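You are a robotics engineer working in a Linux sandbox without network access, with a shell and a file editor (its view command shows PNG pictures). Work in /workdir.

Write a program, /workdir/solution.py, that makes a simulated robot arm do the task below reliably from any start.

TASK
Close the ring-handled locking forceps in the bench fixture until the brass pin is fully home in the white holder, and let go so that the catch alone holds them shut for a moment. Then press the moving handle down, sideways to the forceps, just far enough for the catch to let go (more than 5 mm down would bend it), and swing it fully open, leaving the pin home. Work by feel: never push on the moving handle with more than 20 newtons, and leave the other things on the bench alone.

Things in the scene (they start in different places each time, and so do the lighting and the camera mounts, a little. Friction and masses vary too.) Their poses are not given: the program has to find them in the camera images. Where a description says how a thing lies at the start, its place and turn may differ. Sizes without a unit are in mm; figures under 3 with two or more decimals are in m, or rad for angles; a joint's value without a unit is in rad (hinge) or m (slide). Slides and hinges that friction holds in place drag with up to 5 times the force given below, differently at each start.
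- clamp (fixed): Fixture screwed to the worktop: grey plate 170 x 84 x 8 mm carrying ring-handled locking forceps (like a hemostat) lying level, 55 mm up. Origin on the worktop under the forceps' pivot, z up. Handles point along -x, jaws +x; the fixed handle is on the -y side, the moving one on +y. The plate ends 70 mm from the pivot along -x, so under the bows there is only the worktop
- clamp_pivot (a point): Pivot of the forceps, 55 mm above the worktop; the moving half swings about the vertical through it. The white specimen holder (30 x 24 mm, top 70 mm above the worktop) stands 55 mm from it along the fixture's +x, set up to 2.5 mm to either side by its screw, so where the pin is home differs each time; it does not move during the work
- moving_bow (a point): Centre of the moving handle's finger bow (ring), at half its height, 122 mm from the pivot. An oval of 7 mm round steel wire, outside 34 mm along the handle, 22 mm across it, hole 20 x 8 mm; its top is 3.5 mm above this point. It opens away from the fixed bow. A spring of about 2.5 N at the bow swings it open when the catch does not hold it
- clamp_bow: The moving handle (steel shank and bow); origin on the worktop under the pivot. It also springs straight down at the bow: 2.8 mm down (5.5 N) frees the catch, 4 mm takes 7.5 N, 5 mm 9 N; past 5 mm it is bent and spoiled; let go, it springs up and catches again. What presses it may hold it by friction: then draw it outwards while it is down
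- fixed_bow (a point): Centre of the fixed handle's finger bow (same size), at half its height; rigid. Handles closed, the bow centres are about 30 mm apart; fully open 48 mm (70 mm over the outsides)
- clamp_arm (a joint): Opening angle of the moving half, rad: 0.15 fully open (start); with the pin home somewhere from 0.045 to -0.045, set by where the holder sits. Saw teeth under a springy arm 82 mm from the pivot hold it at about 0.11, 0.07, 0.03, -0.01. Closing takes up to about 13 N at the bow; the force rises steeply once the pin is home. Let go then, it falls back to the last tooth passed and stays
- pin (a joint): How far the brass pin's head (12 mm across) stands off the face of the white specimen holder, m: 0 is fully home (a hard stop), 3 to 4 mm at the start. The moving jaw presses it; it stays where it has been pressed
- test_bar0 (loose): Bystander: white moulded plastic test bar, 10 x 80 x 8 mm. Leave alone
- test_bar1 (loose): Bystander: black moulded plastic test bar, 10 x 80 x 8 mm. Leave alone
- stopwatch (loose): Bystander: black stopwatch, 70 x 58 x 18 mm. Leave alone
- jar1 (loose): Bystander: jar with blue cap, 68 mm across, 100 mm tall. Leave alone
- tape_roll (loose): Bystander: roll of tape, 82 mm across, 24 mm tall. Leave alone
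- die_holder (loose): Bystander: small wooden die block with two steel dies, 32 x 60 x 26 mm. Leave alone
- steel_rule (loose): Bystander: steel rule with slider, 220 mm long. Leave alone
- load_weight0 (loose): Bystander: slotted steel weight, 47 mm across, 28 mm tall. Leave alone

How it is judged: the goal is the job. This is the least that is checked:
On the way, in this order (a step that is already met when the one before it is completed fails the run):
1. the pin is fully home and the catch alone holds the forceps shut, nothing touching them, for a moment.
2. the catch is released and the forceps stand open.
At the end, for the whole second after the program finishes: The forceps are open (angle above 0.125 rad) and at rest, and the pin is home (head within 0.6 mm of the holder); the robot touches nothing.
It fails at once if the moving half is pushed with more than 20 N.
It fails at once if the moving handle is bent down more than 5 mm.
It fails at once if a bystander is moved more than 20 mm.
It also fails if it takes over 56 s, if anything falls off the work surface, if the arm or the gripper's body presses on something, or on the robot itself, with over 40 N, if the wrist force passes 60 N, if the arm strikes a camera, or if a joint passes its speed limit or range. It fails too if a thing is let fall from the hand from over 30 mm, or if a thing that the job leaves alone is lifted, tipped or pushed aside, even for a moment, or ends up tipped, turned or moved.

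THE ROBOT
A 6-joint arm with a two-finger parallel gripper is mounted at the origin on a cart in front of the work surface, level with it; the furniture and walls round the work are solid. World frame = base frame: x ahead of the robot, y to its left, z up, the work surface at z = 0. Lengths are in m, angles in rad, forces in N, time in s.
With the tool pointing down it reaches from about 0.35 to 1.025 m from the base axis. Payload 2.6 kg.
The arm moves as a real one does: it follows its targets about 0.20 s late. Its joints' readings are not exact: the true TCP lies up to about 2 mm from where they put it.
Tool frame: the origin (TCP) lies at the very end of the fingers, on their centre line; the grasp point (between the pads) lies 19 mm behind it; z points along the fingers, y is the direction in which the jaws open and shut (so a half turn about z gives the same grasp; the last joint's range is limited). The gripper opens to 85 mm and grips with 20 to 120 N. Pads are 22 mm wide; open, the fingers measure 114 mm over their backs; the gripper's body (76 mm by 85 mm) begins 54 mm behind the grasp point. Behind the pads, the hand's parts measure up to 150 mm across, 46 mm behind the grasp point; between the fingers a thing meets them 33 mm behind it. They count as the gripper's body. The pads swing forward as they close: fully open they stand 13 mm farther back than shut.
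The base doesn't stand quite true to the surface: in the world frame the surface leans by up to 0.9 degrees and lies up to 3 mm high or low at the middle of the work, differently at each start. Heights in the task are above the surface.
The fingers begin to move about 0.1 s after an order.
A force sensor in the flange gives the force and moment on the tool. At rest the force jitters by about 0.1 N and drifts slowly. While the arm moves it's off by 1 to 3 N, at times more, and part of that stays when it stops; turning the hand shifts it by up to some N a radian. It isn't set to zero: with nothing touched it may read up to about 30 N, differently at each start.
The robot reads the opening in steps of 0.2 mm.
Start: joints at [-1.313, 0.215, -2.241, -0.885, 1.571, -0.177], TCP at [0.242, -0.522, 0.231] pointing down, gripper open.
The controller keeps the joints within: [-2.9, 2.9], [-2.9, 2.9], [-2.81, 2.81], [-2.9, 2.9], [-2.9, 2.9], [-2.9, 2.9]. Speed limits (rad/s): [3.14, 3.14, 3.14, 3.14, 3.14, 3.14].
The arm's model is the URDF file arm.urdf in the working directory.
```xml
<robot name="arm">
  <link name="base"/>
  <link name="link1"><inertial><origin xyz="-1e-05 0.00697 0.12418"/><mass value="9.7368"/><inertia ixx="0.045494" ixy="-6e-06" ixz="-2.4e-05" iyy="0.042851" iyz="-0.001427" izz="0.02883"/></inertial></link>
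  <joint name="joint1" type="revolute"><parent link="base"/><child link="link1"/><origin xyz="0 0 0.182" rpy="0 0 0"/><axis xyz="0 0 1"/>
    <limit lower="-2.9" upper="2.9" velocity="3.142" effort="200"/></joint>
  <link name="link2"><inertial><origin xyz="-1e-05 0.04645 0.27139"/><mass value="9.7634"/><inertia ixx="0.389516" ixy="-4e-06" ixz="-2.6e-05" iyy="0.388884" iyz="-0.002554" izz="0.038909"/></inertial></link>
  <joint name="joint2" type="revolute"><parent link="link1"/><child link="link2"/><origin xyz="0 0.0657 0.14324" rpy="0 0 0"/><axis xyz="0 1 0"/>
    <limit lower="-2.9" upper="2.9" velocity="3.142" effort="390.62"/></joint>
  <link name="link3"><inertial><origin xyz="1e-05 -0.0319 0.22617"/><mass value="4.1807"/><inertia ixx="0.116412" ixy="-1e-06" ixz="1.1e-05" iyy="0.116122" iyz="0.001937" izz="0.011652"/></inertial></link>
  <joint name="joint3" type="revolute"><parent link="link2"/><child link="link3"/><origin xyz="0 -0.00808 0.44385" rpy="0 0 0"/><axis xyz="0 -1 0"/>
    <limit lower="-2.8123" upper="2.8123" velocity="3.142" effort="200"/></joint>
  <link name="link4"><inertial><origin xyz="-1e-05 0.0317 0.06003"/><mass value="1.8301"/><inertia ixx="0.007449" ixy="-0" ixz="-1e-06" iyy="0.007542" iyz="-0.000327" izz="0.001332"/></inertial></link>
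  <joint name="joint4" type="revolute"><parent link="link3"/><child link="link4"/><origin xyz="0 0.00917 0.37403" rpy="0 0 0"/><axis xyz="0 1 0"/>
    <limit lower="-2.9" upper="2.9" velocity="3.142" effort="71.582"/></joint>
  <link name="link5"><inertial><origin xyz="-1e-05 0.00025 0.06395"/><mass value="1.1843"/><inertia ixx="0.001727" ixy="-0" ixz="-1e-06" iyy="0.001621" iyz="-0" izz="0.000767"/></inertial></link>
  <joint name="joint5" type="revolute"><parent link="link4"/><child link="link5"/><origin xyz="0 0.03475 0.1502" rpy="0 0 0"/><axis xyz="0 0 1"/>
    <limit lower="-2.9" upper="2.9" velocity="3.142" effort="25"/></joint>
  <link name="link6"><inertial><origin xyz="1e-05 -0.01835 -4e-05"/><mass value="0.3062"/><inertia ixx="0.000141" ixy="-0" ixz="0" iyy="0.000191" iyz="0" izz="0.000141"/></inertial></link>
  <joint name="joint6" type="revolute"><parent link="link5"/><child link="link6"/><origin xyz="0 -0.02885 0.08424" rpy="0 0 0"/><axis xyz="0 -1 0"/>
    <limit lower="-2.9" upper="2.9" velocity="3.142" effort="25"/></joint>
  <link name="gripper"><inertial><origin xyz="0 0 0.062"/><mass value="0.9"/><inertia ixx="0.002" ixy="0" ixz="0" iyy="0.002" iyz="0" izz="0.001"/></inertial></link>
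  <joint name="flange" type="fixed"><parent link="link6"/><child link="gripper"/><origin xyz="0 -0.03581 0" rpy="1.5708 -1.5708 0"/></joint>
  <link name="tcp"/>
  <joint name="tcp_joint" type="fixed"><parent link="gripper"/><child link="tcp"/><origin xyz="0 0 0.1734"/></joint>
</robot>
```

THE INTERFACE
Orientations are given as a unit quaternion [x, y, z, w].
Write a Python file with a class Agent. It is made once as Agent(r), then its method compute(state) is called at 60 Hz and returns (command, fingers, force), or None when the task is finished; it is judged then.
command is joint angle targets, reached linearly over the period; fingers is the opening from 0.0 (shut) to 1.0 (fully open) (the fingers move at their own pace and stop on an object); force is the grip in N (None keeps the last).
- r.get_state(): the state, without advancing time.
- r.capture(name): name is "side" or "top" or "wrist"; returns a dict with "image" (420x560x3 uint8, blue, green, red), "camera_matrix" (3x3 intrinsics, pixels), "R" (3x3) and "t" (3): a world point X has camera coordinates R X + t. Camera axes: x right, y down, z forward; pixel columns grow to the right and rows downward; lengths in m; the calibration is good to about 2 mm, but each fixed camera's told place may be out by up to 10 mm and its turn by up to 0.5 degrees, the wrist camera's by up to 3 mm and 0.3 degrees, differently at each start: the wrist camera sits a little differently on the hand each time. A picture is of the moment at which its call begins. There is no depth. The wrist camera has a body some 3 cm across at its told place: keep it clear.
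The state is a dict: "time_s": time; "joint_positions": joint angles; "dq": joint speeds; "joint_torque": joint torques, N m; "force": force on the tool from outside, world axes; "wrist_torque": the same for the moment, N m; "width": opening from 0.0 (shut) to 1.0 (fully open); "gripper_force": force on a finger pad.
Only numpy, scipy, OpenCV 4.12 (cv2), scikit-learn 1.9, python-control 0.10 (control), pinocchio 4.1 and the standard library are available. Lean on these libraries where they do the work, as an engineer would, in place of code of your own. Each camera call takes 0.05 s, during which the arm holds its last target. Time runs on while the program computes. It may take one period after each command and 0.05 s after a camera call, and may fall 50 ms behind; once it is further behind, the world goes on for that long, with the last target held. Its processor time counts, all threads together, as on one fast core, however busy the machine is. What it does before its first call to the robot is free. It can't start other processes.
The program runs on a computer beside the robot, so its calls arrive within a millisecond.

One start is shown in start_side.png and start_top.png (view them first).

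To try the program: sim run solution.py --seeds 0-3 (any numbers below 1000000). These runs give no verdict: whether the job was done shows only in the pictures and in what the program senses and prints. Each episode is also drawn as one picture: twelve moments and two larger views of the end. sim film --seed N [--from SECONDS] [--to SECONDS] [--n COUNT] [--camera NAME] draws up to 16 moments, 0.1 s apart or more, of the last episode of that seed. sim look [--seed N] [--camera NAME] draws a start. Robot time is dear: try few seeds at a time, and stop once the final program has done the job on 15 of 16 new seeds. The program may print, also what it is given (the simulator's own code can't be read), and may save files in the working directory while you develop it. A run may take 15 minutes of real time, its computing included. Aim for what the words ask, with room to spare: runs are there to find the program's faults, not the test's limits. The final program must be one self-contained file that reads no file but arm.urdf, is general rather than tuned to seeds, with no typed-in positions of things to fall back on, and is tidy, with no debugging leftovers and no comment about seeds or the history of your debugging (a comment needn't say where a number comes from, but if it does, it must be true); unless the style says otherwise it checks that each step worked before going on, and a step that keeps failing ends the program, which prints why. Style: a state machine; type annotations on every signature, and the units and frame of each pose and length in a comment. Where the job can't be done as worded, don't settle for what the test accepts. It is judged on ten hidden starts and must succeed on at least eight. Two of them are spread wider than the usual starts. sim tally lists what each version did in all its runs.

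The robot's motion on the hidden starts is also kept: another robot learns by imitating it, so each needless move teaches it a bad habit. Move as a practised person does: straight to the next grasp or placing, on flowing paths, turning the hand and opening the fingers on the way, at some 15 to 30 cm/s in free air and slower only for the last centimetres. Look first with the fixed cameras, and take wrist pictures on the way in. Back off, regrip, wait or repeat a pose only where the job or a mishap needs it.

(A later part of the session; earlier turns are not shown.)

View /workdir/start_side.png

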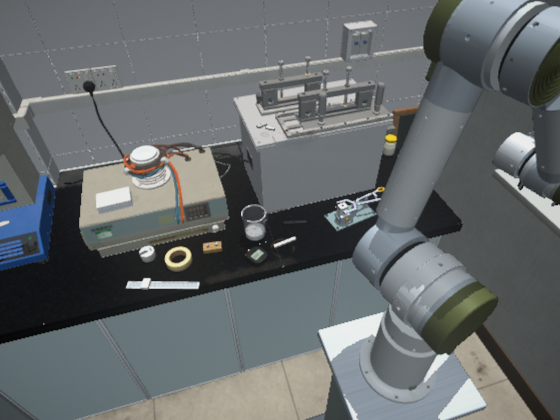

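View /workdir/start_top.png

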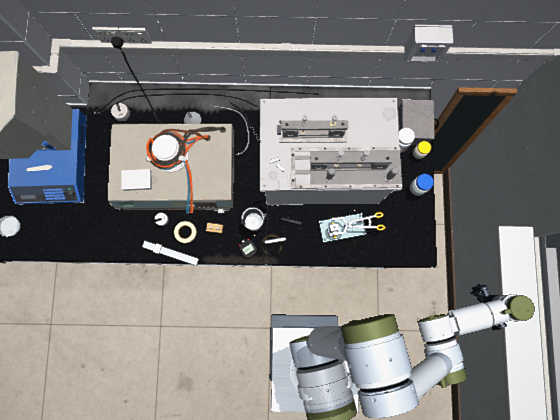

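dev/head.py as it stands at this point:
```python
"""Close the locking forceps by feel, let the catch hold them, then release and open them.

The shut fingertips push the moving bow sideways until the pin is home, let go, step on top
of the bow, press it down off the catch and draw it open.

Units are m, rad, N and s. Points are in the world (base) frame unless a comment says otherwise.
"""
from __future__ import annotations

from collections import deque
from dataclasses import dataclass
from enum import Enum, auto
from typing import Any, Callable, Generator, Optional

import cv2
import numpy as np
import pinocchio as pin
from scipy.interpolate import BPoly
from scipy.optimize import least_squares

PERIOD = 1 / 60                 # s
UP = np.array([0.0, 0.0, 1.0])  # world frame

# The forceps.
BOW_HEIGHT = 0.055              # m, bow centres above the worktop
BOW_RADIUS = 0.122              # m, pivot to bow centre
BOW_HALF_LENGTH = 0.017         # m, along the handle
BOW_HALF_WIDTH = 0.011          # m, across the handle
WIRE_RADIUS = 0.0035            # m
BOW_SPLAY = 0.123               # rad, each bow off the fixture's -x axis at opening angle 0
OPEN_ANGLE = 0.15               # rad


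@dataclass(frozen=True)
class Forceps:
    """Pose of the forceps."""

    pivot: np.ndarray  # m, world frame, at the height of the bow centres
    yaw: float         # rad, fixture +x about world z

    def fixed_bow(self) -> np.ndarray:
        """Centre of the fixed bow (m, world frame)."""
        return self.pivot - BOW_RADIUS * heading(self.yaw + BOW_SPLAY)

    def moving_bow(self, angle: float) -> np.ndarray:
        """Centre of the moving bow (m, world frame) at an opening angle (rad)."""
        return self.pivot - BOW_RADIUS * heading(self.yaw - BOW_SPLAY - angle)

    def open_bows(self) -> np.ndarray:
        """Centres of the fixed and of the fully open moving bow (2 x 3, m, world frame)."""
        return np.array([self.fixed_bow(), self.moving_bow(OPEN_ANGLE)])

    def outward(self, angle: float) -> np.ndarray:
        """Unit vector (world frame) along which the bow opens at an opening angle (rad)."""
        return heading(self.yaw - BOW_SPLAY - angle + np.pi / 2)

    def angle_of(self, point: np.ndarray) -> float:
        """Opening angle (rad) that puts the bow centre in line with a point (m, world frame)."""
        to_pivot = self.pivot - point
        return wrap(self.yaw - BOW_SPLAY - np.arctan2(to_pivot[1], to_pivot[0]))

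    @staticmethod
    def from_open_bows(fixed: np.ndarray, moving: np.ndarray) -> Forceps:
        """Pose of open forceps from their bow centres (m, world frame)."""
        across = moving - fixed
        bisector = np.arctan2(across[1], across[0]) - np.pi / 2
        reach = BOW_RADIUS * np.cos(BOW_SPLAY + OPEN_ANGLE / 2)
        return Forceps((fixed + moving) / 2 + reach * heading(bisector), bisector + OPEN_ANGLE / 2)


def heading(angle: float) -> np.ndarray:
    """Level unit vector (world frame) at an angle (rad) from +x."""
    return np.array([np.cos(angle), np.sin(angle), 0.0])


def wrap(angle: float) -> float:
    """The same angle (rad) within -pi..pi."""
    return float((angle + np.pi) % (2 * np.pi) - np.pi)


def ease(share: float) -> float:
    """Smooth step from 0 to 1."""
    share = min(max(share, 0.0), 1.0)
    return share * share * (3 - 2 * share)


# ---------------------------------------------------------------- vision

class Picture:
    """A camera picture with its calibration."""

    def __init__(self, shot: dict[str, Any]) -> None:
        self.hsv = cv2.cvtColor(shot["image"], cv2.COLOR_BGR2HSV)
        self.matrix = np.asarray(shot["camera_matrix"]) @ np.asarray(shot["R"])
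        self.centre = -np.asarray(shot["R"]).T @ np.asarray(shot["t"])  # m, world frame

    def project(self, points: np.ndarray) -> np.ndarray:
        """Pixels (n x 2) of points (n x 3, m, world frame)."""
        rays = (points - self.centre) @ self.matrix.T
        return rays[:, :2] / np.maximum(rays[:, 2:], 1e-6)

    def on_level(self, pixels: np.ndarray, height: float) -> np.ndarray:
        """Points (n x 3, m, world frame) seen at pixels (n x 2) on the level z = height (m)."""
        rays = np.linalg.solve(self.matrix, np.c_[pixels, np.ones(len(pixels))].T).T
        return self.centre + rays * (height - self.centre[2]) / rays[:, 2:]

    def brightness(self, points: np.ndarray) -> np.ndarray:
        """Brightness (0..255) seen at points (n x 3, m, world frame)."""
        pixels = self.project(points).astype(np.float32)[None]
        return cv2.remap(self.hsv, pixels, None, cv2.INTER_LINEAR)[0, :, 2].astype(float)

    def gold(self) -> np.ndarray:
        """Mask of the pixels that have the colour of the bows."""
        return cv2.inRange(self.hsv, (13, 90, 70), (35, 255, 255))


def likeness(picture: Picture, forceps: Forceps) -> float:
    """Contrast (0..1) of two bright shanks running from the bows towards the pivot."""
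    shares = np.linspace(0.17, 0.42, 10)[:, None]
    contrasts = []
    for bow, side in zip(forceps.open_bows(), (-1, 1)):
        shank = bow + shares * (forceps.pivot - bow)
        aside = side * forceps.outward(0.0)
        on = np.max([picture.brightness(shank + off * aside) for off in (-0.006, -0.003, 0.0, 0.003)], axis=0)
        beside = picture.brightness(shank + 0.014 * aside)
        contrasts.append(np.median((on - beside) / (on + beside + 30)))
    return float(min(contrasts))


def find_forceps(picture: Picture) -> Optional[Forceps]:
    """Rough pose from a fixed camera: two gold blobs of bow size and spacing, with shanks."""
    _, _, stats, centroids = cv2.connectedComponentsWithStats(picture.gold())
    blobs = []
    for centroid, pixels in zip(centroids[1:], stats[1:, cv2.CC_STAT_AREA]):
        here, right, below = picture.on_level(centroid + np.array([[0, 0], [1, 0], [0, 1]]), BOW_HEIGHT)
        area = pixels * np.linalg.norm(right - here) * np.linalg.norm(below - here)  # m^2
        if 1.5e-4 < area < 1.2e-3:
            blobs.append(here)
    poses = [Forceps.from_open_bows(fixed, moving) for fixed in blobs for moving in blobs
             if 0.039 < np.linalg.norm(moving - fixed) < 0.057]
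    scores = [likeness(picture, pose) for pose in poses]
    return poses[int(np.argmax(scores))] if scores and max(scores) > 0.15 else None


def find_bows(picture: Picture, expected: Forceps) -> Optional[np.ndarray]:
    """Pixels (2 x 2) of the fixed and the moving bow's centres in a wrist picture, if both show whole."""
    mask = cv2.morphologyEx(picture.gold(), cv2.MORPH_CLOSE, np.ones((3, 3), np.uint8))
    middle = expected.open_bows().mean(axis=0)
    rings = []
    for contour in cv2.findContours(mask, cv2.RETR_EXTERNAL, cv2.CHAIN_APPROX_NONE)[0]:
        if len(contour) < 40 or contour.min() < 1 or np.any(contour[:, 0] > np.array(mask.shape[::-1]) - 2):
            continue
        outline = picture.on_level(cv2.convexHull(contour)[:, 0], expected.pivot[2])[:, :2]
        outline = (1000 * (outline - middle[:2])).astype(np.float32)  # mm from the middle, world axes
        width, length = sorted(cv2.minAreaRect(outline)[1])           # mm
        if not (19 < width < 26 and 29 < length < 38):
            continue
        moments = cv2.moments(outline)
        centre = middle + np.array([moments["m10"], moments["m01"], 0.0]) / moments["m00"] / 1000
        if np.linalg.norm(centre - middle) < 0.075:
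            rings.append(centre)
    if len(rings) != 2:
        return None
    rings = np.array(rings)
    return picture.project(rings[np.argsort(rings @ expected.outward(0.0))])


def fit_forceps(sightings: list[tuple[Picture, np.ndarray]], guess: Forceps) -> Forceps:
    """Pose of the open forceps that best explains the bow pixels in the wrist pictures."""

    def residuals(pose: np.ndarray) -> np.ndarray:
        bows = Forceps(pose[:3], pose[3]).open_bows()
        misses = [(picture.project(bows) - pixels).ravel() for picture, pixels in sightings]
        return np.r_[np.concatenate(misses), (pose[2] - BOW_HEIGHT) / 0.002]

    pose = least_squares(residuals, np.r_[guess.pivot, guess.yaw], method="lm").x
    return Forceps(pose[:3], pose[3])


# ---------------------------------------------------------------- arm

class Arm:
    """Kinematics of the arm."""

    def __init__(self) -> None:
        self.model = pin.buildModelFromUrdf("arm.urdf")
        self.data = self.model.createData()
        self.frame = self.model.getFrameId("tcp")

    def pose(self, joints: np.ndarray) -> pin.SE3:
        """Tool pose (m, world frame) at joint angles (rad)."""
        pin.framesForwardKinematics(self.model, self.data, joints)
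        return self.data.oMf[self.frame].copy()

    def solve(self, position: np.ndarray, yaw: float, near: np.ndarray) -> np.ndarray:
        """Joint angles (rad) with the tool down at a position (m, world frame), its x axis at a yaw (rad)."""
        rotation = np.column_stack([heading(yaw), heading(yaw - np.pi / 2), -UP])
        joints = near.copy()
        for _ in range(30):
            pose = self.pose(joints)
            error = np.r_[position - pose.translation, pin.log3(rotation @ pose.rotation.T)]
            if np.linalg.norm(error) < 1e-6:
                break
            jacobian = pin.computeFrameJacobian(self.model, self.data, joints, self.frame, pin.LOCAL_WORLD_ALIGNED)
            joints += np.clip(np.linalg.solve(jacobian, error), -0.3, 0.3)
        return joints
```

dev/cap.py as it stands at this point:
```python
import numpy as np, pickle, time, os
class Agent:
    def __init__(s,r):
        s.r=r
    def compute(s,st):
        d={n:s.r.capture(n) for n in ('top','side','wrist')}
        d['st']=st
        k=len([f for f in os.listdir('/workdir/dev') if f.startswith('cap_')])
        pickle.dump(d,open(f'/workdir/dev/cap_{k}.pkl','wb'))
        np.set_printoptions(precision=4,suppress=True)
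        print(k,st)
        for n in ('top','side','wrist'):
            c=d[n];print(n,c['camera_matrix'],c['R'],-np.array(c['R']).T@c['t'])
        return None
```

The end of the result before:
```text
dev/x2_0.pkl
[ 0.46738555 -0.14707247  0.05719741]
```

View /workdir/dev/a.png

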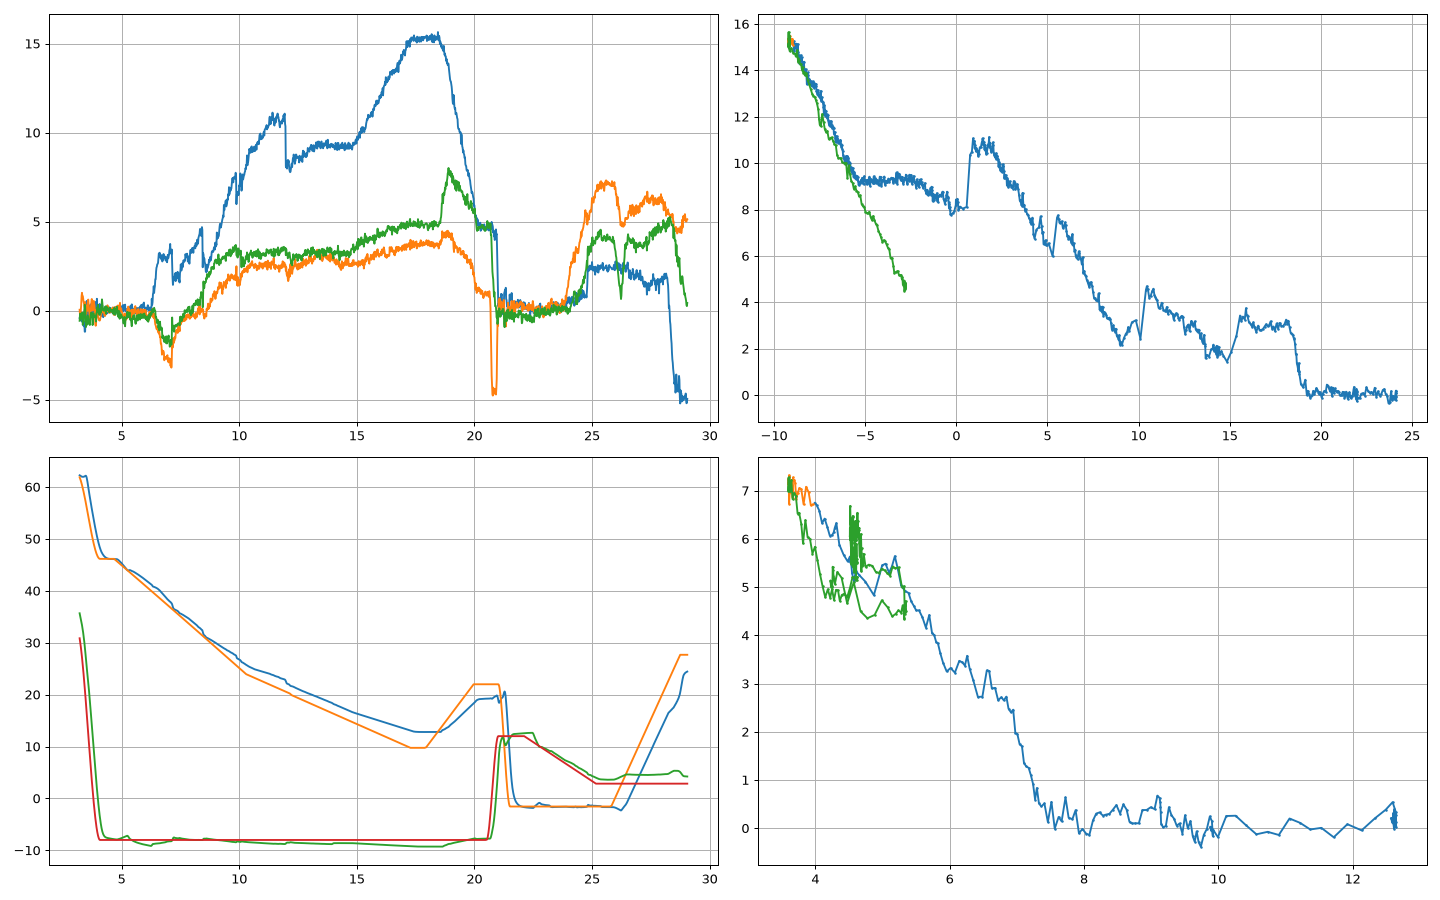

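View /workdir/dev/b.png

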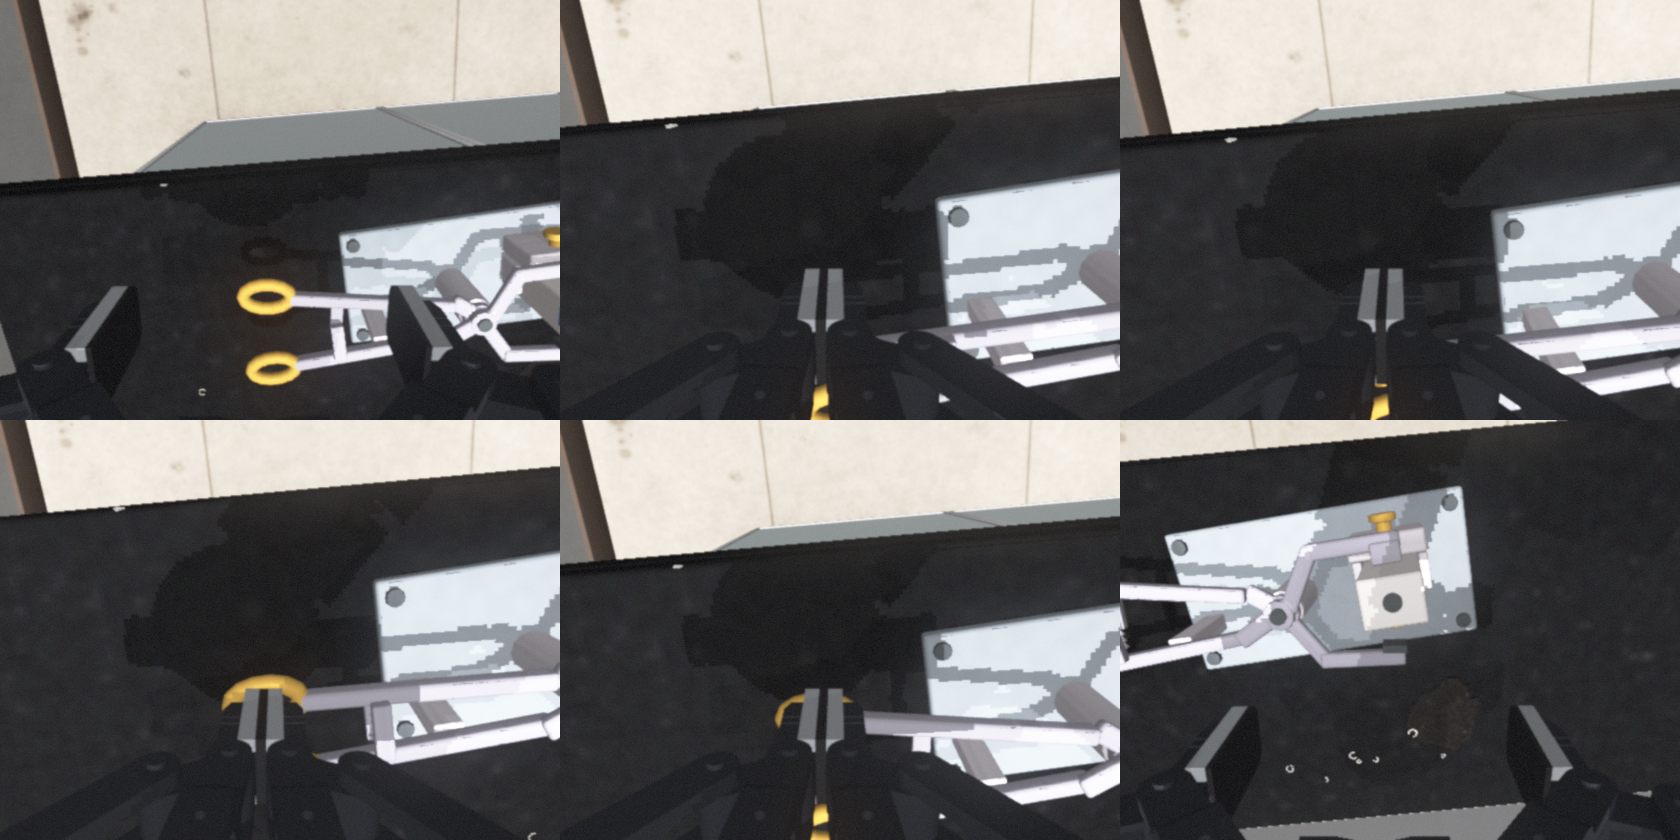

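```bash
cd /workdir; python3 - <<'E'
s=open('dev/head.py').read()
s=s.replace('''OPEN_ANGLE = 0.15               # rad
''','''OPEN_ANGLE = 0.15               # rad
OPEN_ENOUGH = 0.135             # rad, clear of the last tooth
SPRING_FORCES = (0.0, 1.0, 5.5, 7.5, 9.0)           # N, down on the moving bow ...
SPRING_DEPTHS = (0.0, 0.0002, 0.0028, 0.004, 0.005)  # m, ... and how far it gives

# The robot.
LAG_STEPS = 12                  # periods by which the arm trails its targets
PAD_HALF_WIDTH = 0.011          # m, along tool x
GRIP = 30.0                     # N
JOINT_MARGIN = 0.03             # rad, kept from the ends of each joint's range

# The job.
TRAVEL_SPEED = 0.27             # m/s, in free air
SQUARE_ANGLE = 0.03             # rad, opening angle at which the hand is square to the handle
START_GAP = 0.010               # m, between pads and bow before the push
PUSH_DROP = 0.007               # m, fingertips below the bow centre while pushing
LOOK_AT = (0.18, 0.13, 0.085)   # m, path still to go when the wrist pictures are taken
TOUCH_FORCE = 1.5               # N
HOME_FORCE = 15.0               # N, closing force that only a pin at its stop resists
FORCE_CAP = 17.5                # N, in any direction
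HOVER = 0.015                   # m, fingertips above the bow centre before the press
PRESS_OFFSET = 0.006            # m, fingertip centre outward of the bow centre
PRESS_DEPTH = 0.0036            # m, bow pressed down
MAX_TRIES = 3
TIME_LIMIT = 52.0               # s
''').replace("from scipy.optimize import least_squares\n","""from scipy.optimize import least_squares

Command = tuple[np.ndarray, float, float]  # joint targets (rad), finger opening (0..1), grip (N)
""")
s=s.replace("        return joints\n","        return np.clip(joints, self.model.lowerPositionLimit + JOINT_MARGIN,\n                       self.model.upperPositionLimit - JOINT_MARGIN)\n")
s+='''

class Path:
    """Bezier curve through free air, addressed by the distance still to go."""

    def __init__(self, controls: list[np.ndarray]) -> None:
        """Controls are the curve's control points (m, world frame)."""
        self.curve = BPoly(np.array(controls)[:, None, :], [0.0, 1.0])
        self.shares = np.linspace(0.0, 1.0, 200)
        chords = np.linalg.norm(np.diff(self.curve(self.shares), axis=0), axis=1)
        self.distances = np.r_[0.0, np.cumsum(chords)]  # m, from the start

    def steps(self, speed: float, braking: float) -> Generator[tuple[np.ndarray, float], None, None]:
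        """Point (m, world frame) and distance to go (m) each period, for a top speed (m/s) and braking rate (1/s)."""
        done, now, length = 0.0, 0.0, self.distances[-1]
        while done < length:
            now = min(speed, now + 0.7 * PERIOD, 0.015 + braking * (length - done))
            done = min(length, done + now * PERIOD)
            yield self.curve(np.interp(done, self.distances, self.shares)), length - done


# ---------------------------------------------------------------- state machine

class State(Enum):
    LOCATE = auto()
    APPROACH = auto()
    CLOSE = auto()
    LET_GO = auto()
    STEP_OVER = auto()
    PRESS = auto()
    DRAW_OPEN = auto()
    WITHDRAW = auto()
    GIVE_UP = auto()
    DONE = auto()


Step = Generator[Command, None, State]  # yields one command a period, returns the next state


class Agent:
    """Runs the job as a state machine; each state is a generator of commands."""

    def __init__(self, r: Any) -> None:
        self.robot = r
        self.arm = Arm()
        self.handlers: dict[State, Callable[[], Step]] = {
            State.LOCATE: self.locate, State.APPROACH: self.approach, State.CLOSE: self.close,
            State.LET_GO: self.let_go, State.STEP_OVER: self.step_over, State.PRESS: self.press,
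            State.DRAW_OPEN: self.draw_open, State.WITHDRAW: self.withdraw, State.GIVE_UP: self.give_up}
        self.state = State.LOCATE
        self.step = self.locate()
        self.failures = dict.fromkeys(State, 0)

        # What is commanded.
        self.joints = np.array(r.get_state()["joint_positions"])  # rad
        start = self.arm.pose(self.joints)
        self.targets = deque([start.translation], maxlen=LAG_STEPS + 1)  # m, world frame, newest last
        self.yaw = float(np.arctan2(start.rotation[1, 0], start.rotation[0, 0]))  # rad, tool x about world z
        self.fingers = 1.0

        # What is sensed.
        self.time = 0.0                                       # s
        self.tip = start.translation                          # m, world frame, measured TCP
        self.readings: deque[np.ndarray] = deque(maxlen=12)   # N, world axes, raw
        self.bias = np.zeros(3)                               # N, world axes
        self.force = np.zeros(3)                              # N, world axes, on the tool

        # What is known of the forceps. Angles are opening angles (rad) as the arm's readings put them.
        self.forceps: Optional[Forceps] = None
        self.angle = OPEN_ANGLE + START_GAP / BOW_RADIUS      # where the fingertips are sent
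        self.open_angle = OPEN_ANGLE                          # where the open bow was felt
        self.held_angle = OPEN_ANGLE                          # where the catch holds the bow
        self.give = np.zeros(3)                               # m, world axes, shift that sheds side loads
        self.height = 0.0                                     # m, world z sent while over the bow
        self.bow_top = 0.0                                    # m, world z of the TCP touching the bow
        self.press_depth = PRESS_DEPTH                        # m

    def compute(self, state: dict[str, Any]) -> Optional[Command]:
        """Read the sensors and run the current state for one period."""
        self.time = state["time_s"]
        self.tip = self.arm.pose(np.asarray(state["joint_positions"])).translation
        self.readings.append(np.asarray(state["force"]))
        self.force = np.mean(list(self.readings)[-3:], axis=0) - self.bias
        if self.time > TIME_LIMIT and self.state not in (State.WITHDRAW, State.GIVE_UP, State.DONE):
            self.enter(self.fail("out of time"))
        while self.state is not State.DONE:
            try:
                return next(self.step)
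            except StopIteration as finished:
                self.enter(finished.value)
        return None

    def enter(self, state: State) -> None:
        """Switch to a state."""
        self.state = state
        if state is not State.DONE:
            self.step = self.handlers[state]()

    def fail(self, why: str, retry: State = State.GIVE_UP) -> State:
        """Report a failed step and choose the next state; one that keeps failing ends the job."""
        self.failures[self.state] += 1
        print(f"{self.time:.1f} s: {self.state.name} failed: {why}")
        return retry if self.failures[self.state] < MAX_TRIES else State.GIVE_UP

    # ------------------------------------------------------------ motion and feel

    def move(self, target: np.ndarray) -> Command:
        """Command that sends the TCP to a target (m, world frame)."""
        self.targets.append(target)
        self.joints = self.arm.solve(target, self.yaw, self.joints)
        return self.joints, self.fingers, GRIP

    def tare(self) -> None:
        """Take the recent force readings as those of an untouched tool."""
        self.bias = np.mean(self.readings, axis=0)
        self.force = np.zeros(3)

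    def beside_bow(self, angle: float) -> np.ndarray:
        """TCP (m, world frame) with the pads' edges against the bow's outside at an opening angle (rad)."""
        return (self.forceps.moving_bow(angle) + BOW_HALF_WIDTH * self.forceps.outward(angle)
                + PAD_HALF_WIDTH * self.forceps.outward(SQUARE_ANGLE) - PUSH_DROP * UP)

    def over_bow(self, angle: float, height: float) -> np.ndarray:
        """TCP (m, world frame) at world z = height (m) over the bow at an opening angle (rad)."""
        point = self.forceps.moving_bow(angle) + PRESS_OFFSET * self.forceps.outward(angle)
        return np.r_[point[:2], height]

    def felt_angle(self, offset: float) -> float:
        """Opening angle (rad) of a bow whose centre lies an offset (m) inward of the measured TCP."""
        return self.forceps.angle_of(self.tip - offset * heading(self.yaw))

    def opening_force(self) -> float:
        """Force (N) with which the bow pushes the tool in the opening direction."""
        return float(self.force @ self.forceps.outward(self.angle))

    def swing_beside(self, speed: float, yielding: bool = True) -> Command:
        """Move along the bow's arc at a speed (m/s, opening positive), giving way to side loads."""
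        self.angle += speed * PERIOD / BOW_RADIUS
        if yielding:
            side_load = self.force - self.opening_force() * self.forceps.outward(self.angle)
            self.give = np.clip(self.give + 0.0004 * side_load * PERIOD, -0.003, 0.003)
        return self.move(self.beside_bow(self.angle) + self.give)

    def depth(self) -> float:
        """How far the bow is down (m): the arm's travel, corrected a little by the spring's force."""
        by_travel = self.bow_top - self.tip[2]
        by_force = np.interp(self.force[2], SPRING_FORCES, SPRING_DEPTHS)
        return float(by_travel + np.clip((by_force - by_travel) / 2, -0.0005, 0.0005))

    def swing_pressed(self, speed: float) -> Command:
        """Move along the bow's arc at a speed (m/s, opening positive), steering to the press depth."""
        self.angle += speed * PERIOD / BOW_RADIUS
        under_way = self.targets[0][2] - self.targets[-1][2]  # m, descent ordered but not yet made
        self.height -= PERIOD * np.clip(5.0 * (self.press_depth - self.depth() - under_way), -0.008, 0.008)
        return self.move(self.over_bow(self.angle, self.height))

    # ------------------------------------------------------------ states

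    def locate(self) -> Step:
        """Find the forceps roughly with the fixed cameras."""
        for camera in ("top", "side"):
            self.forceps = find_forceps(Picture(self.robot.capture(camera)))
            if self.forceps is not None:
                return State.APPROACH
        yield self.joints, self.fingers, GRIP
        return self.fail("the fixed cameras show no forceps", State.LOCATE)

    def approach(self) -> Step:
        """Sweep in beside the moving bow, turning the hand and refining the pose from wrist pictures."""
        start, rough_goal = self.targets[-1], self.beside_bow(self.angle)
        corner = np.r_[rough_goal[:2], start[2]]
        path = Path([start, (start + corner) / 2, corner, corner - 0.04 * UP, rough_goal])
        start_yaw = self.yaw
        turn = wrap(self.forceps.yaw - BOW_SPLAY - SQUARE_ANGLE + np.pi / 2 - start_yaw)  # rad
        shift = np.zeros(3)  # m, world axes, correction of the goal blended in so far
        looks, sightings = list(LOOK_AT), []
        for count, (point, to_go) in enumerate(path.steps(TRAVEL_SPEED, 2.6)):
            while looks and to_go < looks[0]:
                picture = Picture(self.robot.capture("wrist"))
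                pixels = find_bows(picture, self.forceps)
                if pixels is not None:
                    sightings.append((picture, pixels))
                    self.forceps = fit_forceps(sightings, self.forceps)
                if sightings or len(looks) > 1:
                    looks.pop(0)
                elif self.fail("the wrist camera shows no bows", State.APPROACH) is State.GIVE_UP:
                    return State.GIVE_UP
                else:
                    for _ in range(LAG_STEPS):
                        yield self.move(self.targets[-1])
            shift += 0.08 * (self.beside_bow(self.angle) - rough_goal - shift)
            turn += 0.08 * wrap(self.forceps.yaw - BOW_SPLAY - SQUARE_ANGLE + np.pi / 2 - start_yaw - turn)
            self.yaw = start_yaw + turn * ease(count * PERIOD / 2.0)
            self.fingers = 1.0 if looks else 0.0
            yield self.move(point + shift)
        for _ in range(27):
            yield self.swing_beside(-0.009, yielding=False)
        self.tare()
        return State.CLOSE

    def close(self) -> Step:
        """Push the bow shut, ever slower as the force grows, until the pin's stop is felt."""
        touched = False
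        while self.opening_force() < HOME_FORCE and np.linalg.norm(self.force) < FORCE_CAP:
            felt = self.felt_angle(BOW_HALF_WIDTH + PAD_HALF_WIDTH)
            if not touched and self.opening_force() > TOUCH_FORCE:
                touched = True
                if not self.failures[State.LET_GO]:
                    self.open_angle = felt
            if felt < (-0.17 if touched else 0.03):
                return self.fail("the pin's stop was not felt" if touched else "the bow was not felt")
            yield self.swing_beside(-np.clip(0.0007 * (FORCE_CAP - self.opening_force()), 0.002, 0.010))
        if self.opening_force() < HOME_FORCE - 1.0:
            return self.fail("the fingers jam before the pin is home")
        print(f"{self.time:.1f} s: pin home at {self.opening_force():.1f} N")
        return State.LET_GO

    def let_go(self) -> Step:
        """Ease off until the bow stops following the fingers: the catch has it."""
        speed = 0.0  # m/s
        while self.opening_force() > TOUCH_FORCE and self.angle < OPEN_ANGLE + START_GAP / BOW_RADIUS:
            speed = min(0.015, speed + 0.1 * PERIOD)
            yield self.swing_beside(speed)
        self.held_angle = self.felt_angle(BOW_HALF_WIDTH + PAD_HALF_WIDTH)
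        if self.held_angle > self.open_angle - 0.05:
            return self.fail("the catch did not hold", State.CLOSE)
        print(f"{self.time:.1f} s: catch holds at {self.held_angle - self.open_angle + OPEN_ANGLE:.3f} rad")
        return State.STEP_OVER

    def step_over(self) -> Step:
        """Arc clear of the bow to above it; meanwhile the catch alone holds the forceps."""
        self.fingers = 0.0
        self.angle, self.height = self.held_angle, self.forceps.pivot[2] + HOVER
        start, goal = self.targets[-1], self.over_bow(self.angle, self.height)
        controls = [start, goal + 0.008 * UP, goal]
        if start[2] < goal[2]:
            clear = start + 0.006 * self.forceps.outward(self.angle)
            controls[1:1] = [clear, np.r_[clear[:2], goal[2]], np.r_[start[:2], goal[2] + 0.010]]
        for point, _ in Path(controls).steps(0.10, 5.0):
            yield self.move(point)
        return State.PRESS

    def press(self) -> Step:
        """Feel for the top of the bow, then press it just past where the catch lets go."""
        count, tare_at = 0, 30
        while count <= tare_at or self.force[2] < TOUCH_FORCE:
            if count == tare_at:
                self.tare()
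            if self.tip[2] < self.forceps.pivot[2] + WIRE_RADIUS - 0.008:
                return self.fail("the top of the bow was not felt", State.WITHDRAW)
            count += 1
            self.height -= 0.008 * PERIOD
            yield self.move(self.over_bow(self.angle, self.height))
        self.bow_top = self.tip[2] + np.interp(self.force[2], SPRING_FORCES, SPRING_DEPTHS)
        deadline = self.time + 3.0
        while self.depth() < self.press_depth - 0.0002:
            if self.time > deadline or np.linalg.norm(self.force) > FORCE_CAP:
                return self.fail("the bow does not go down", State.WITHDRAW)
            yield self.swing_pressed(0.0)
        return State.DRAW_OPEN

    def draw_open(self) -> Step:
        """Draw the bow outward while it is down, until its open stop drags on the fingertips."""
        speed, deadline = 0.0, self.time + 5.0
        while self.time < deadline:
            to_go = self.open_angle - self.felt_angle(PRESS_OFFSET)  # rad
            if to_go < -0.01 or (to_go < 0.025 and self.opening_force() < -TOUCH_FORCE):
                break
            speed = min(0.014, speed + 0.04 * PERIOD)
            yield self.swing_pressed(speed)
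        return State.WITHDRAW

    def withdraw(self) -> Step:
        """Lift off, opening the fingers, and see between them whether the forceps stand open."""
        start = self.targets[-1]
        for point, _ in Path([start, start + 0.08 * UP]).steps(0.18, 3.5):
            if self.tip[2] > start[2] + 0.008:
                self.fingers = 1.0
            yield self.move(point)
        for _ in range(MAX_TRIES):
            picture = Picture(self.robot.capture("wrist"))
            pixels = find_bows(picture, self.forceps)
            if pixels is not None:
                break
            for _ in range(LAG_STEPS):
                yield self.move(self.targets[-1])
        else:
            return self.fail("cannot see whether the forceps are open")
        fixed, moving = picture.on_level(pixels, self.forceps.pivot[2])
        angle = 2 * (np.arcsin(np.linalg.norm(moving - fixed) / (2 * BOW_RADIUS)) - BOW_SPLAY)  # rad
        if angle > OPEN_ENOUGH:
            print(f"{self.time:.1f} s: forceps stand open at {angle:.3f} rad")
            return State.DONE
        self.held_angle = angle - OPEN_ANGLE + self.open_angle
        self.press_depth += 0.00025
        return self.fail(f"the catch still holds at {angle:.3f} rad", State.STEP_OVER)

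    def give_up(self) -> Step:
        """Take any load off the forceps, lift clear and stop."""
        print("Stopping: the job is not confirmed done.")
        start = self.targets[-1]
        if start[2] < BOW_HEIGHT + 0.03:
            clear = start + 0.02 * heading(self.yaw)
            for point, _ in Path([start, clear, clear, clear + 0.06 * UP]).steps(0.08, 5.0):
                yield self.move(point)
        return State.DONE
'''
open('solution.py','w').write(s)
E
cat > dev/logtail.py <<'E'

import pickle,os
_A=Agent
class _R:
    def __init__(s,r): s.r=r;s.shots=[]
    def get_state(s): return s.r.get_state()
    def capture(s,n): c=s.r.capture(n);s.shots.append(c);return c
class Agent(_A):
    def __init__(s,r): super().__init__(_R(r));s.L=[]
    def compute(s,st):
        c=super().compute(st)
        s.L.append(np.r_[s.time,s.state.value,s.tip,s.targets[-1],s.force,s.opening_force() if s.forceps else 0,s.depth(),s.bow_top-s.tip[2],s.give])
        if c is None:
            k=len([x for x in os.listdir('/workdir/dev') if x.startswith('log_')]);print('log',k,'open',round(s.open_angle,3),'top',round(s.bow_top-s.forceps.pivot[2],4),s.forceps.pivot.round(4))
            pickle.dump((s.robot.shots,np.array(s.L),s.forceps.pivot,s.forceps.yaw),open(f'/workdir/dev/log_{k}.pkl','wb'))
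        return c
E
cat > dev/p3.py <<'E'
import sys,pickle;sys.path.insert(0,'.')
from solution import *
import matplotlib;matplotlib.use('Agg');import matplotlib.pyplot as plt
ks=sys.argv[1:];fig,A=plt.subplots(len(ks),4,figsize=(20,3.6*len(ks)),squeeze=False);rows=[]
for k,a in zip(ks,A):
    sh,L,pv,yaw=pickle.load(open(f'dev/log_{k}.pkl','rb'));f=Forceps(pv,yaw);n=f.outward(.03);t=L[:,0];S=L[:,1];F=L[:,8:11];ft=F@np.cross(UP,n)
    x=(L[:,2:5]-f.moving_bow(0))@n*1e3;m=(S==3)|(S==4)
    a[0].plot(x[m]-22,L[m,11],x[m]-22,F[m,2],x[m]-22,ft[m]);a[0].set_title(k)
    m=S>=3;a[1].plot(t[m],L[m,11],t[m],F[m,2],t[m],ft[m],t[m],np.linalg.norm(F[m],axis=1),'k:')
    m=(S>=6)&(L[:,13]>-.001)&(L[:,13]<.01);a[2].plot(t[m],L[m,11],t[m],F[m,2],t[m],ft[m],t[m],L[m,12]*1e3,t[m],L[m,13]*1e3)
    z=(L[:,4]-pv[2])*1e3;m=z<30;a[3].plot(x[m],z[m],'.-',ms=2)
    for b in a:b.grid()
    print(k,[find_bows(Picture(s),f) is not None for s in sh[1:]])
    rows.append(np.hstack([cv2.resize(s['image'],None,fx=.75,fy=.75) for s in sh[1:4]+sh[-1:]]))
plt.tight_layout();plt.savefig('dev/a.png',dpi=85);cv2.imwrite('dev/b.png',np.vstack(rows))
E
cat solution.py dev/logtail.py > dev/run.py; for s in 1 20 23; do sim run dev/run.py --seeds $s; done; python3 dev/p3.py 0 1 2
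```

View /workdir/dev/a.png

View /workdir/dev/b.png

```text
seed 1: ran (17.57 s)
  peaks (forces smoothed over 0.04 s; joint_speed as a share of its limit): {'wrist_N': 14.97, 'joint_speed': 0.55}
  printed:
    8.7 s: pin home at 15.0 N
    10.0 s: catch holds at -0.003 rad
    16.2 s: forceps stand open at 0.151 rad
    log 0 open 0.164 top 0.0029 [ 0.5022 -0.0904  0.0572]
seed 1 drawn, picture: /workdir/pics/film_4_1.png
1 run
seed 20: ran (16.8 s)
  peaks (forces smoothed over 0.04 s; joint_speed as a share of its limit): {'wrist_N': 15.05, 'joint_speed': 0.51}
  printed:
    8.3 s: pin home at 15.1 N
    9.8 s: catch holds at -0.004 rad
    15.4 s: forceps stand open at 0.165 rad
    log 1 open 0.174 top 0.0073 [ 0.4798 -0.311   0.0584]
seed 20 drawn, picture: /workdir/pics/film_5_20.png
1 run
seed 23: ran (15.55 s)
  peaks (forces smoothed over 0.04 s; joint_speed as a share of its limit): {'wrist_N': 15.19, 'joint_speed': 0.53}
  printed:
    7.6 s: pin home at 15.1 N
    8.7 s: catch holds at 0.009 rad
    14.2 s: forceps stand open at 0.166 rad
    log 2 open 0.169 top 0.0069 [ 0.4631 -0.2802  0.0594]
seed 23 drawn, picture: /workdir/pics/film_6_23.png
1 run
0 [True, True, True, True]
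1 [True, False, True, True]
2 [True, True, True, True]
```

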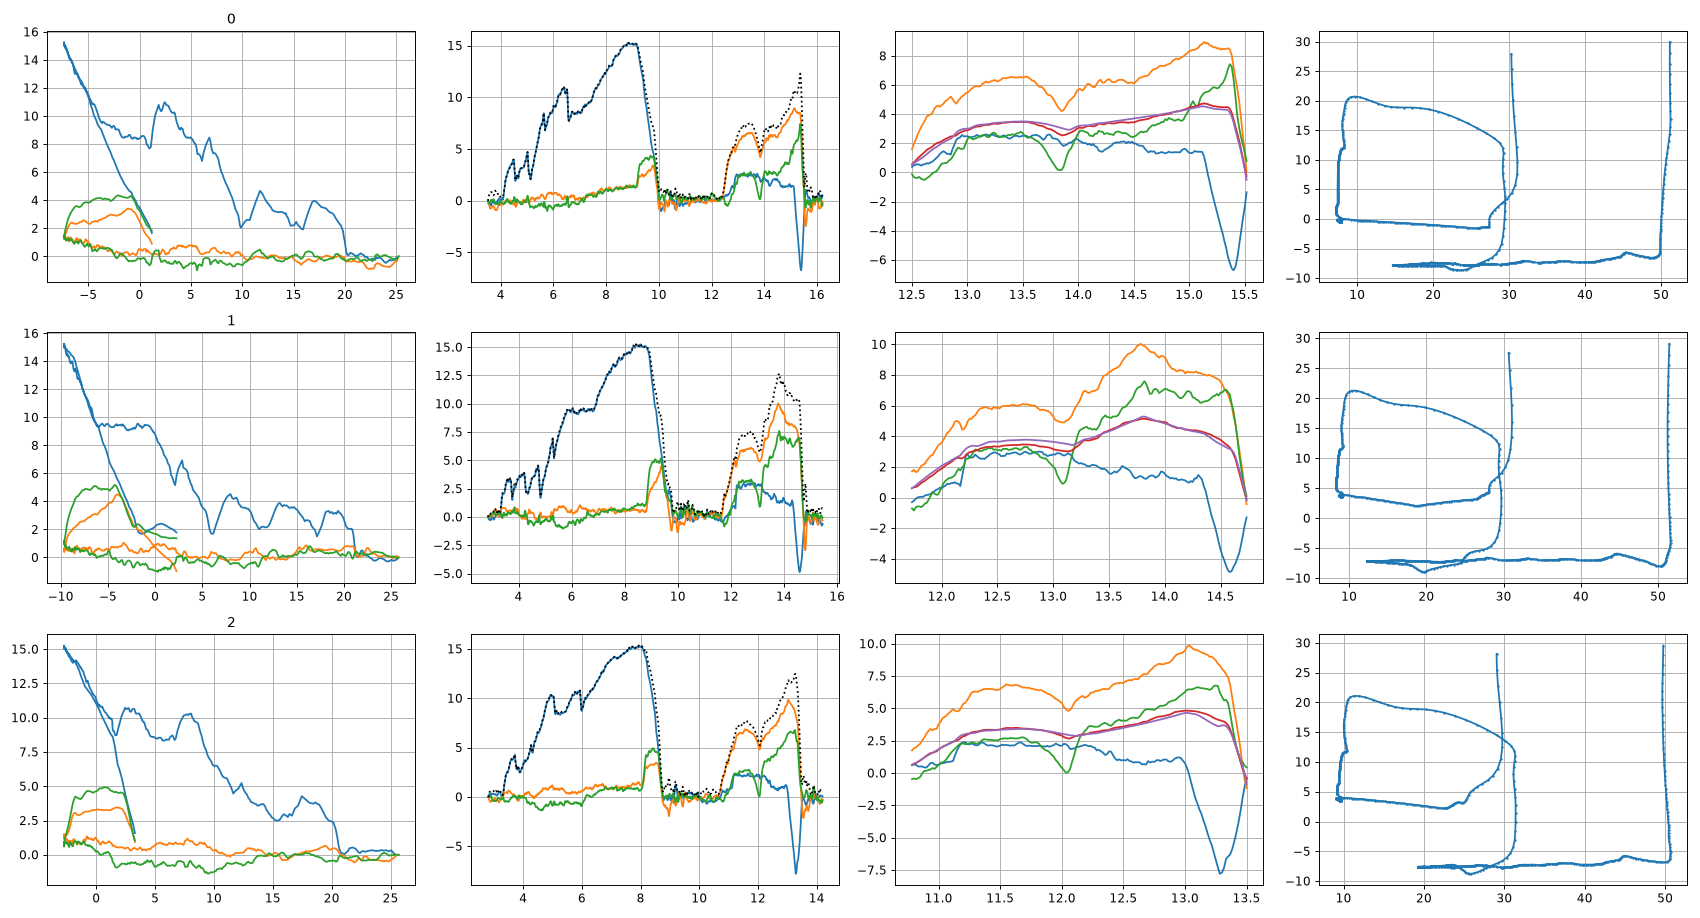

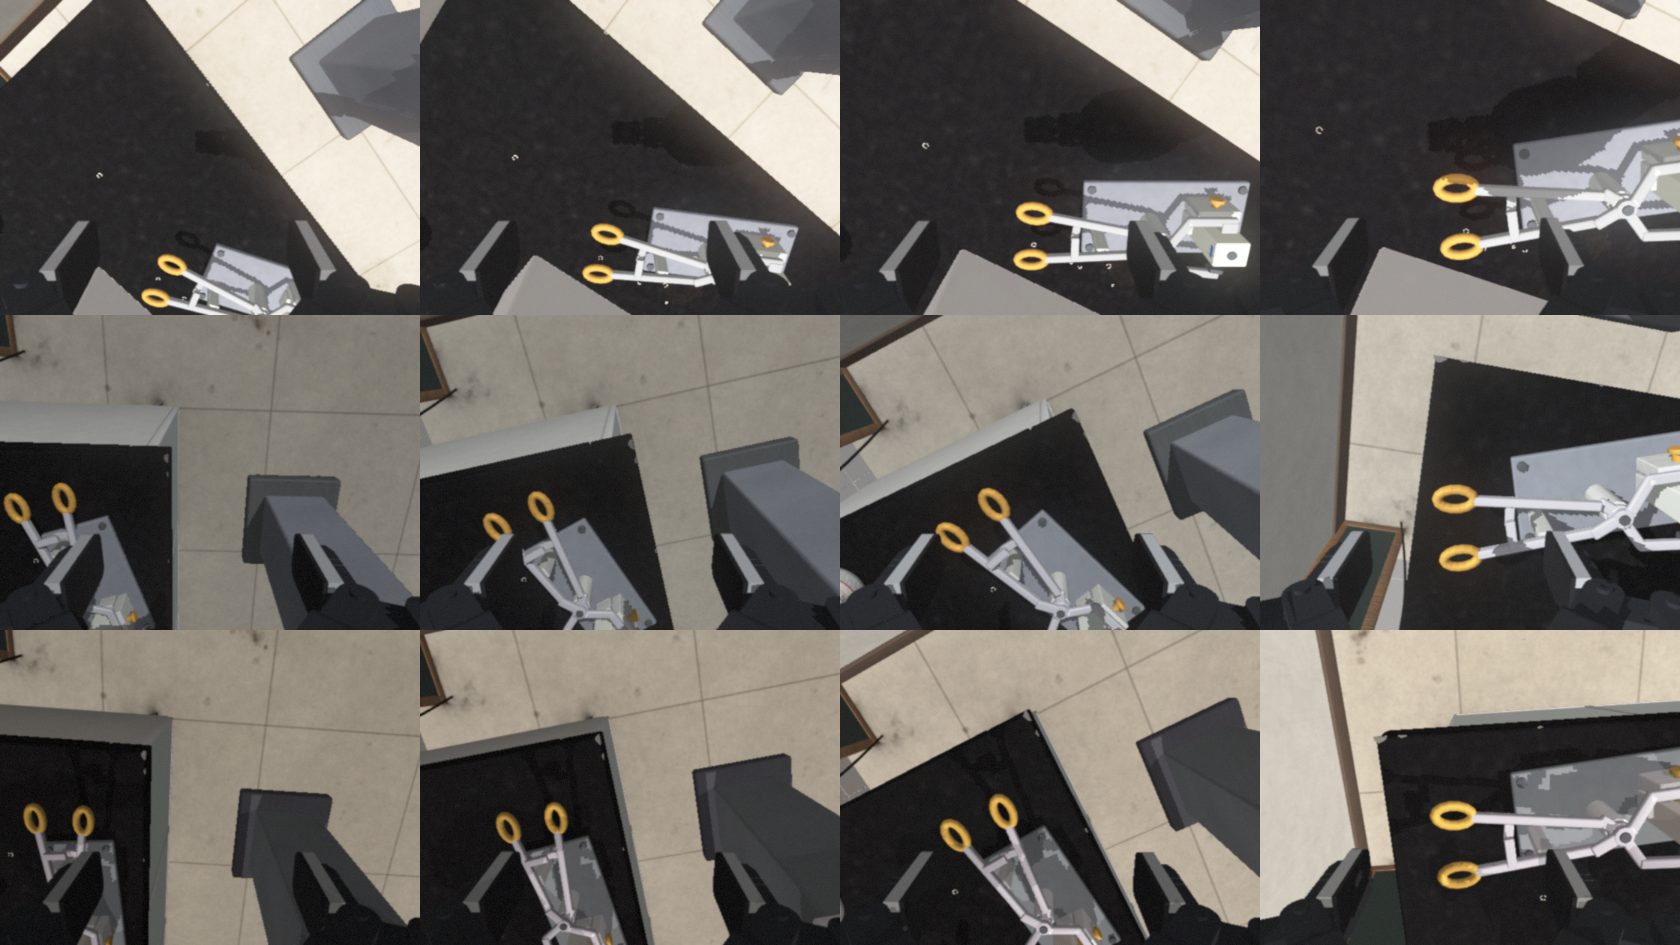

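```bash
cd /workdir; python3 - <<'E'
s=open('solution.py').read()
s=s.replace("LOOK_AT = (0.18, 0.13, 0.085)   #","LOOK_AT = (0.14, 0.095, 0.06)   #")
s=s.replace("SQUARE_ANGLE = 0.03 ","TURN_TIME = 1.8                 # s, to turn the hand on the way in\nSQUARE_ANGLE = 0.03 ",1)
s=s.replace("count * PERIOD / 2.0","count * PERIOD / TURN_TIME")
s=s.replace("""        for count, (point, to_go) in enumerate(path.steps(TRAVEL_SPEED, 2.6)):""","""        speed = min(TRAVEL_SPEED, (path.length - LOOK_AT[-1]) / TURN_TIME)  # m/s, turned by the last look
        for count, (point, to_go) in enumerate(path.steps(speed, 2.6)):""")
s=s.replace("""  # m, from the start
""","""  # m, from the start
        self.length = float(self.distances[-1])         # m
""").replace("""        done, now, length = 0.0, 0.0, self.distances[-1]
        while done < length:
            now = min(speed, now + 0.7 * PERIOD, 0.015 + braking * (length - done))
            done = min(length, done + now * PERIOD)
            yield self.curve(np.interp(done, self.distances, self.shares)), length - done""","""        done, now = 0.0, 0.0  # m, m/s
        while done < self.length:
            now = min(speed, now + 0.7 * PERIOD, 0.015 + braking * (self.length - done))
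            done = min(self.length, done + now * PERIOD)
            yield self.curve(np.interp(done, self.distances, self.shares)), self.length - done""")
open('solution.py','w').write(s)
s=open('dev/logtail.py').read()
s=s.replace("s.give])","s.give,s.joints,c[0] if c else s.joints,st['joint_positions'],st['dq'],st['joint_torque']])")
open('dev/logtail.py','w').write(s)
E
cat solution.py dev/logtail.py > dev/run.py; sim run dev/run.py --seeds 20
cat > dev/p4.py <<'E'
import sys,pickle,numpy as np
import matplotlib;matplotlib.use('Agg');import matplotlib.pyplot as plt
sh,L,pv,yaw=pickle.load(open(f'dev/log_{sys.argv[1]}.pkl','rb'));t=L[:,0];ref,cmd,q,dq,tau=[L[:,17+6*i:23+6*i] for i in range(5)]
m=(L[:,1]>=3)&(L[:,1]<8);fig,A=plt.subplots(6,3,figsize=(21,13))
for j in range(6):
    d=np.interp(t-.2,t,cmd[:,j]);r=np.interp(t-.2,t,ref[:,j]);A[j,0].plot(t[m],d[m]*1e3,t[m],q[m,j]*1e3,t[m],r[m]*1e3,':');A[j,1].plot(t[m],(d-q[:,j])[m]*1e3);A[j,2].plot(t[m],tau[m,j])
    for a in A[j]:
        a.grid()
        for k in np.nonzero(np.diff(L[:,1]))[0][:-1]:a.axvline(t[k],c='k',lw=.5)
plt.tight_layout();plt.savefig('dev/c.png',dpi=85)
E
python3 dev/p4.py 3
```

View /workdir/dev/c.png

```text
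seed 20: ran (17.72 s)
  peaks (forces smoothed over 0.04 s; joint_speed as a share of its limit): {'wrist_N': 14.95, 'joint_speed': 0.56}
  printed:
    9.0 s: pin home at 15.0 N
    10.5 s: catch holds at -0.003 rad
    16.4 s: forceps stand open at 0.163 rad
    log 3 open 0.168 top 0.0058 [ 0.4795 -0.3128  0.0594]
seed 20 drawn, picture: /workdir/pics/film_7_20.png
1 run
```

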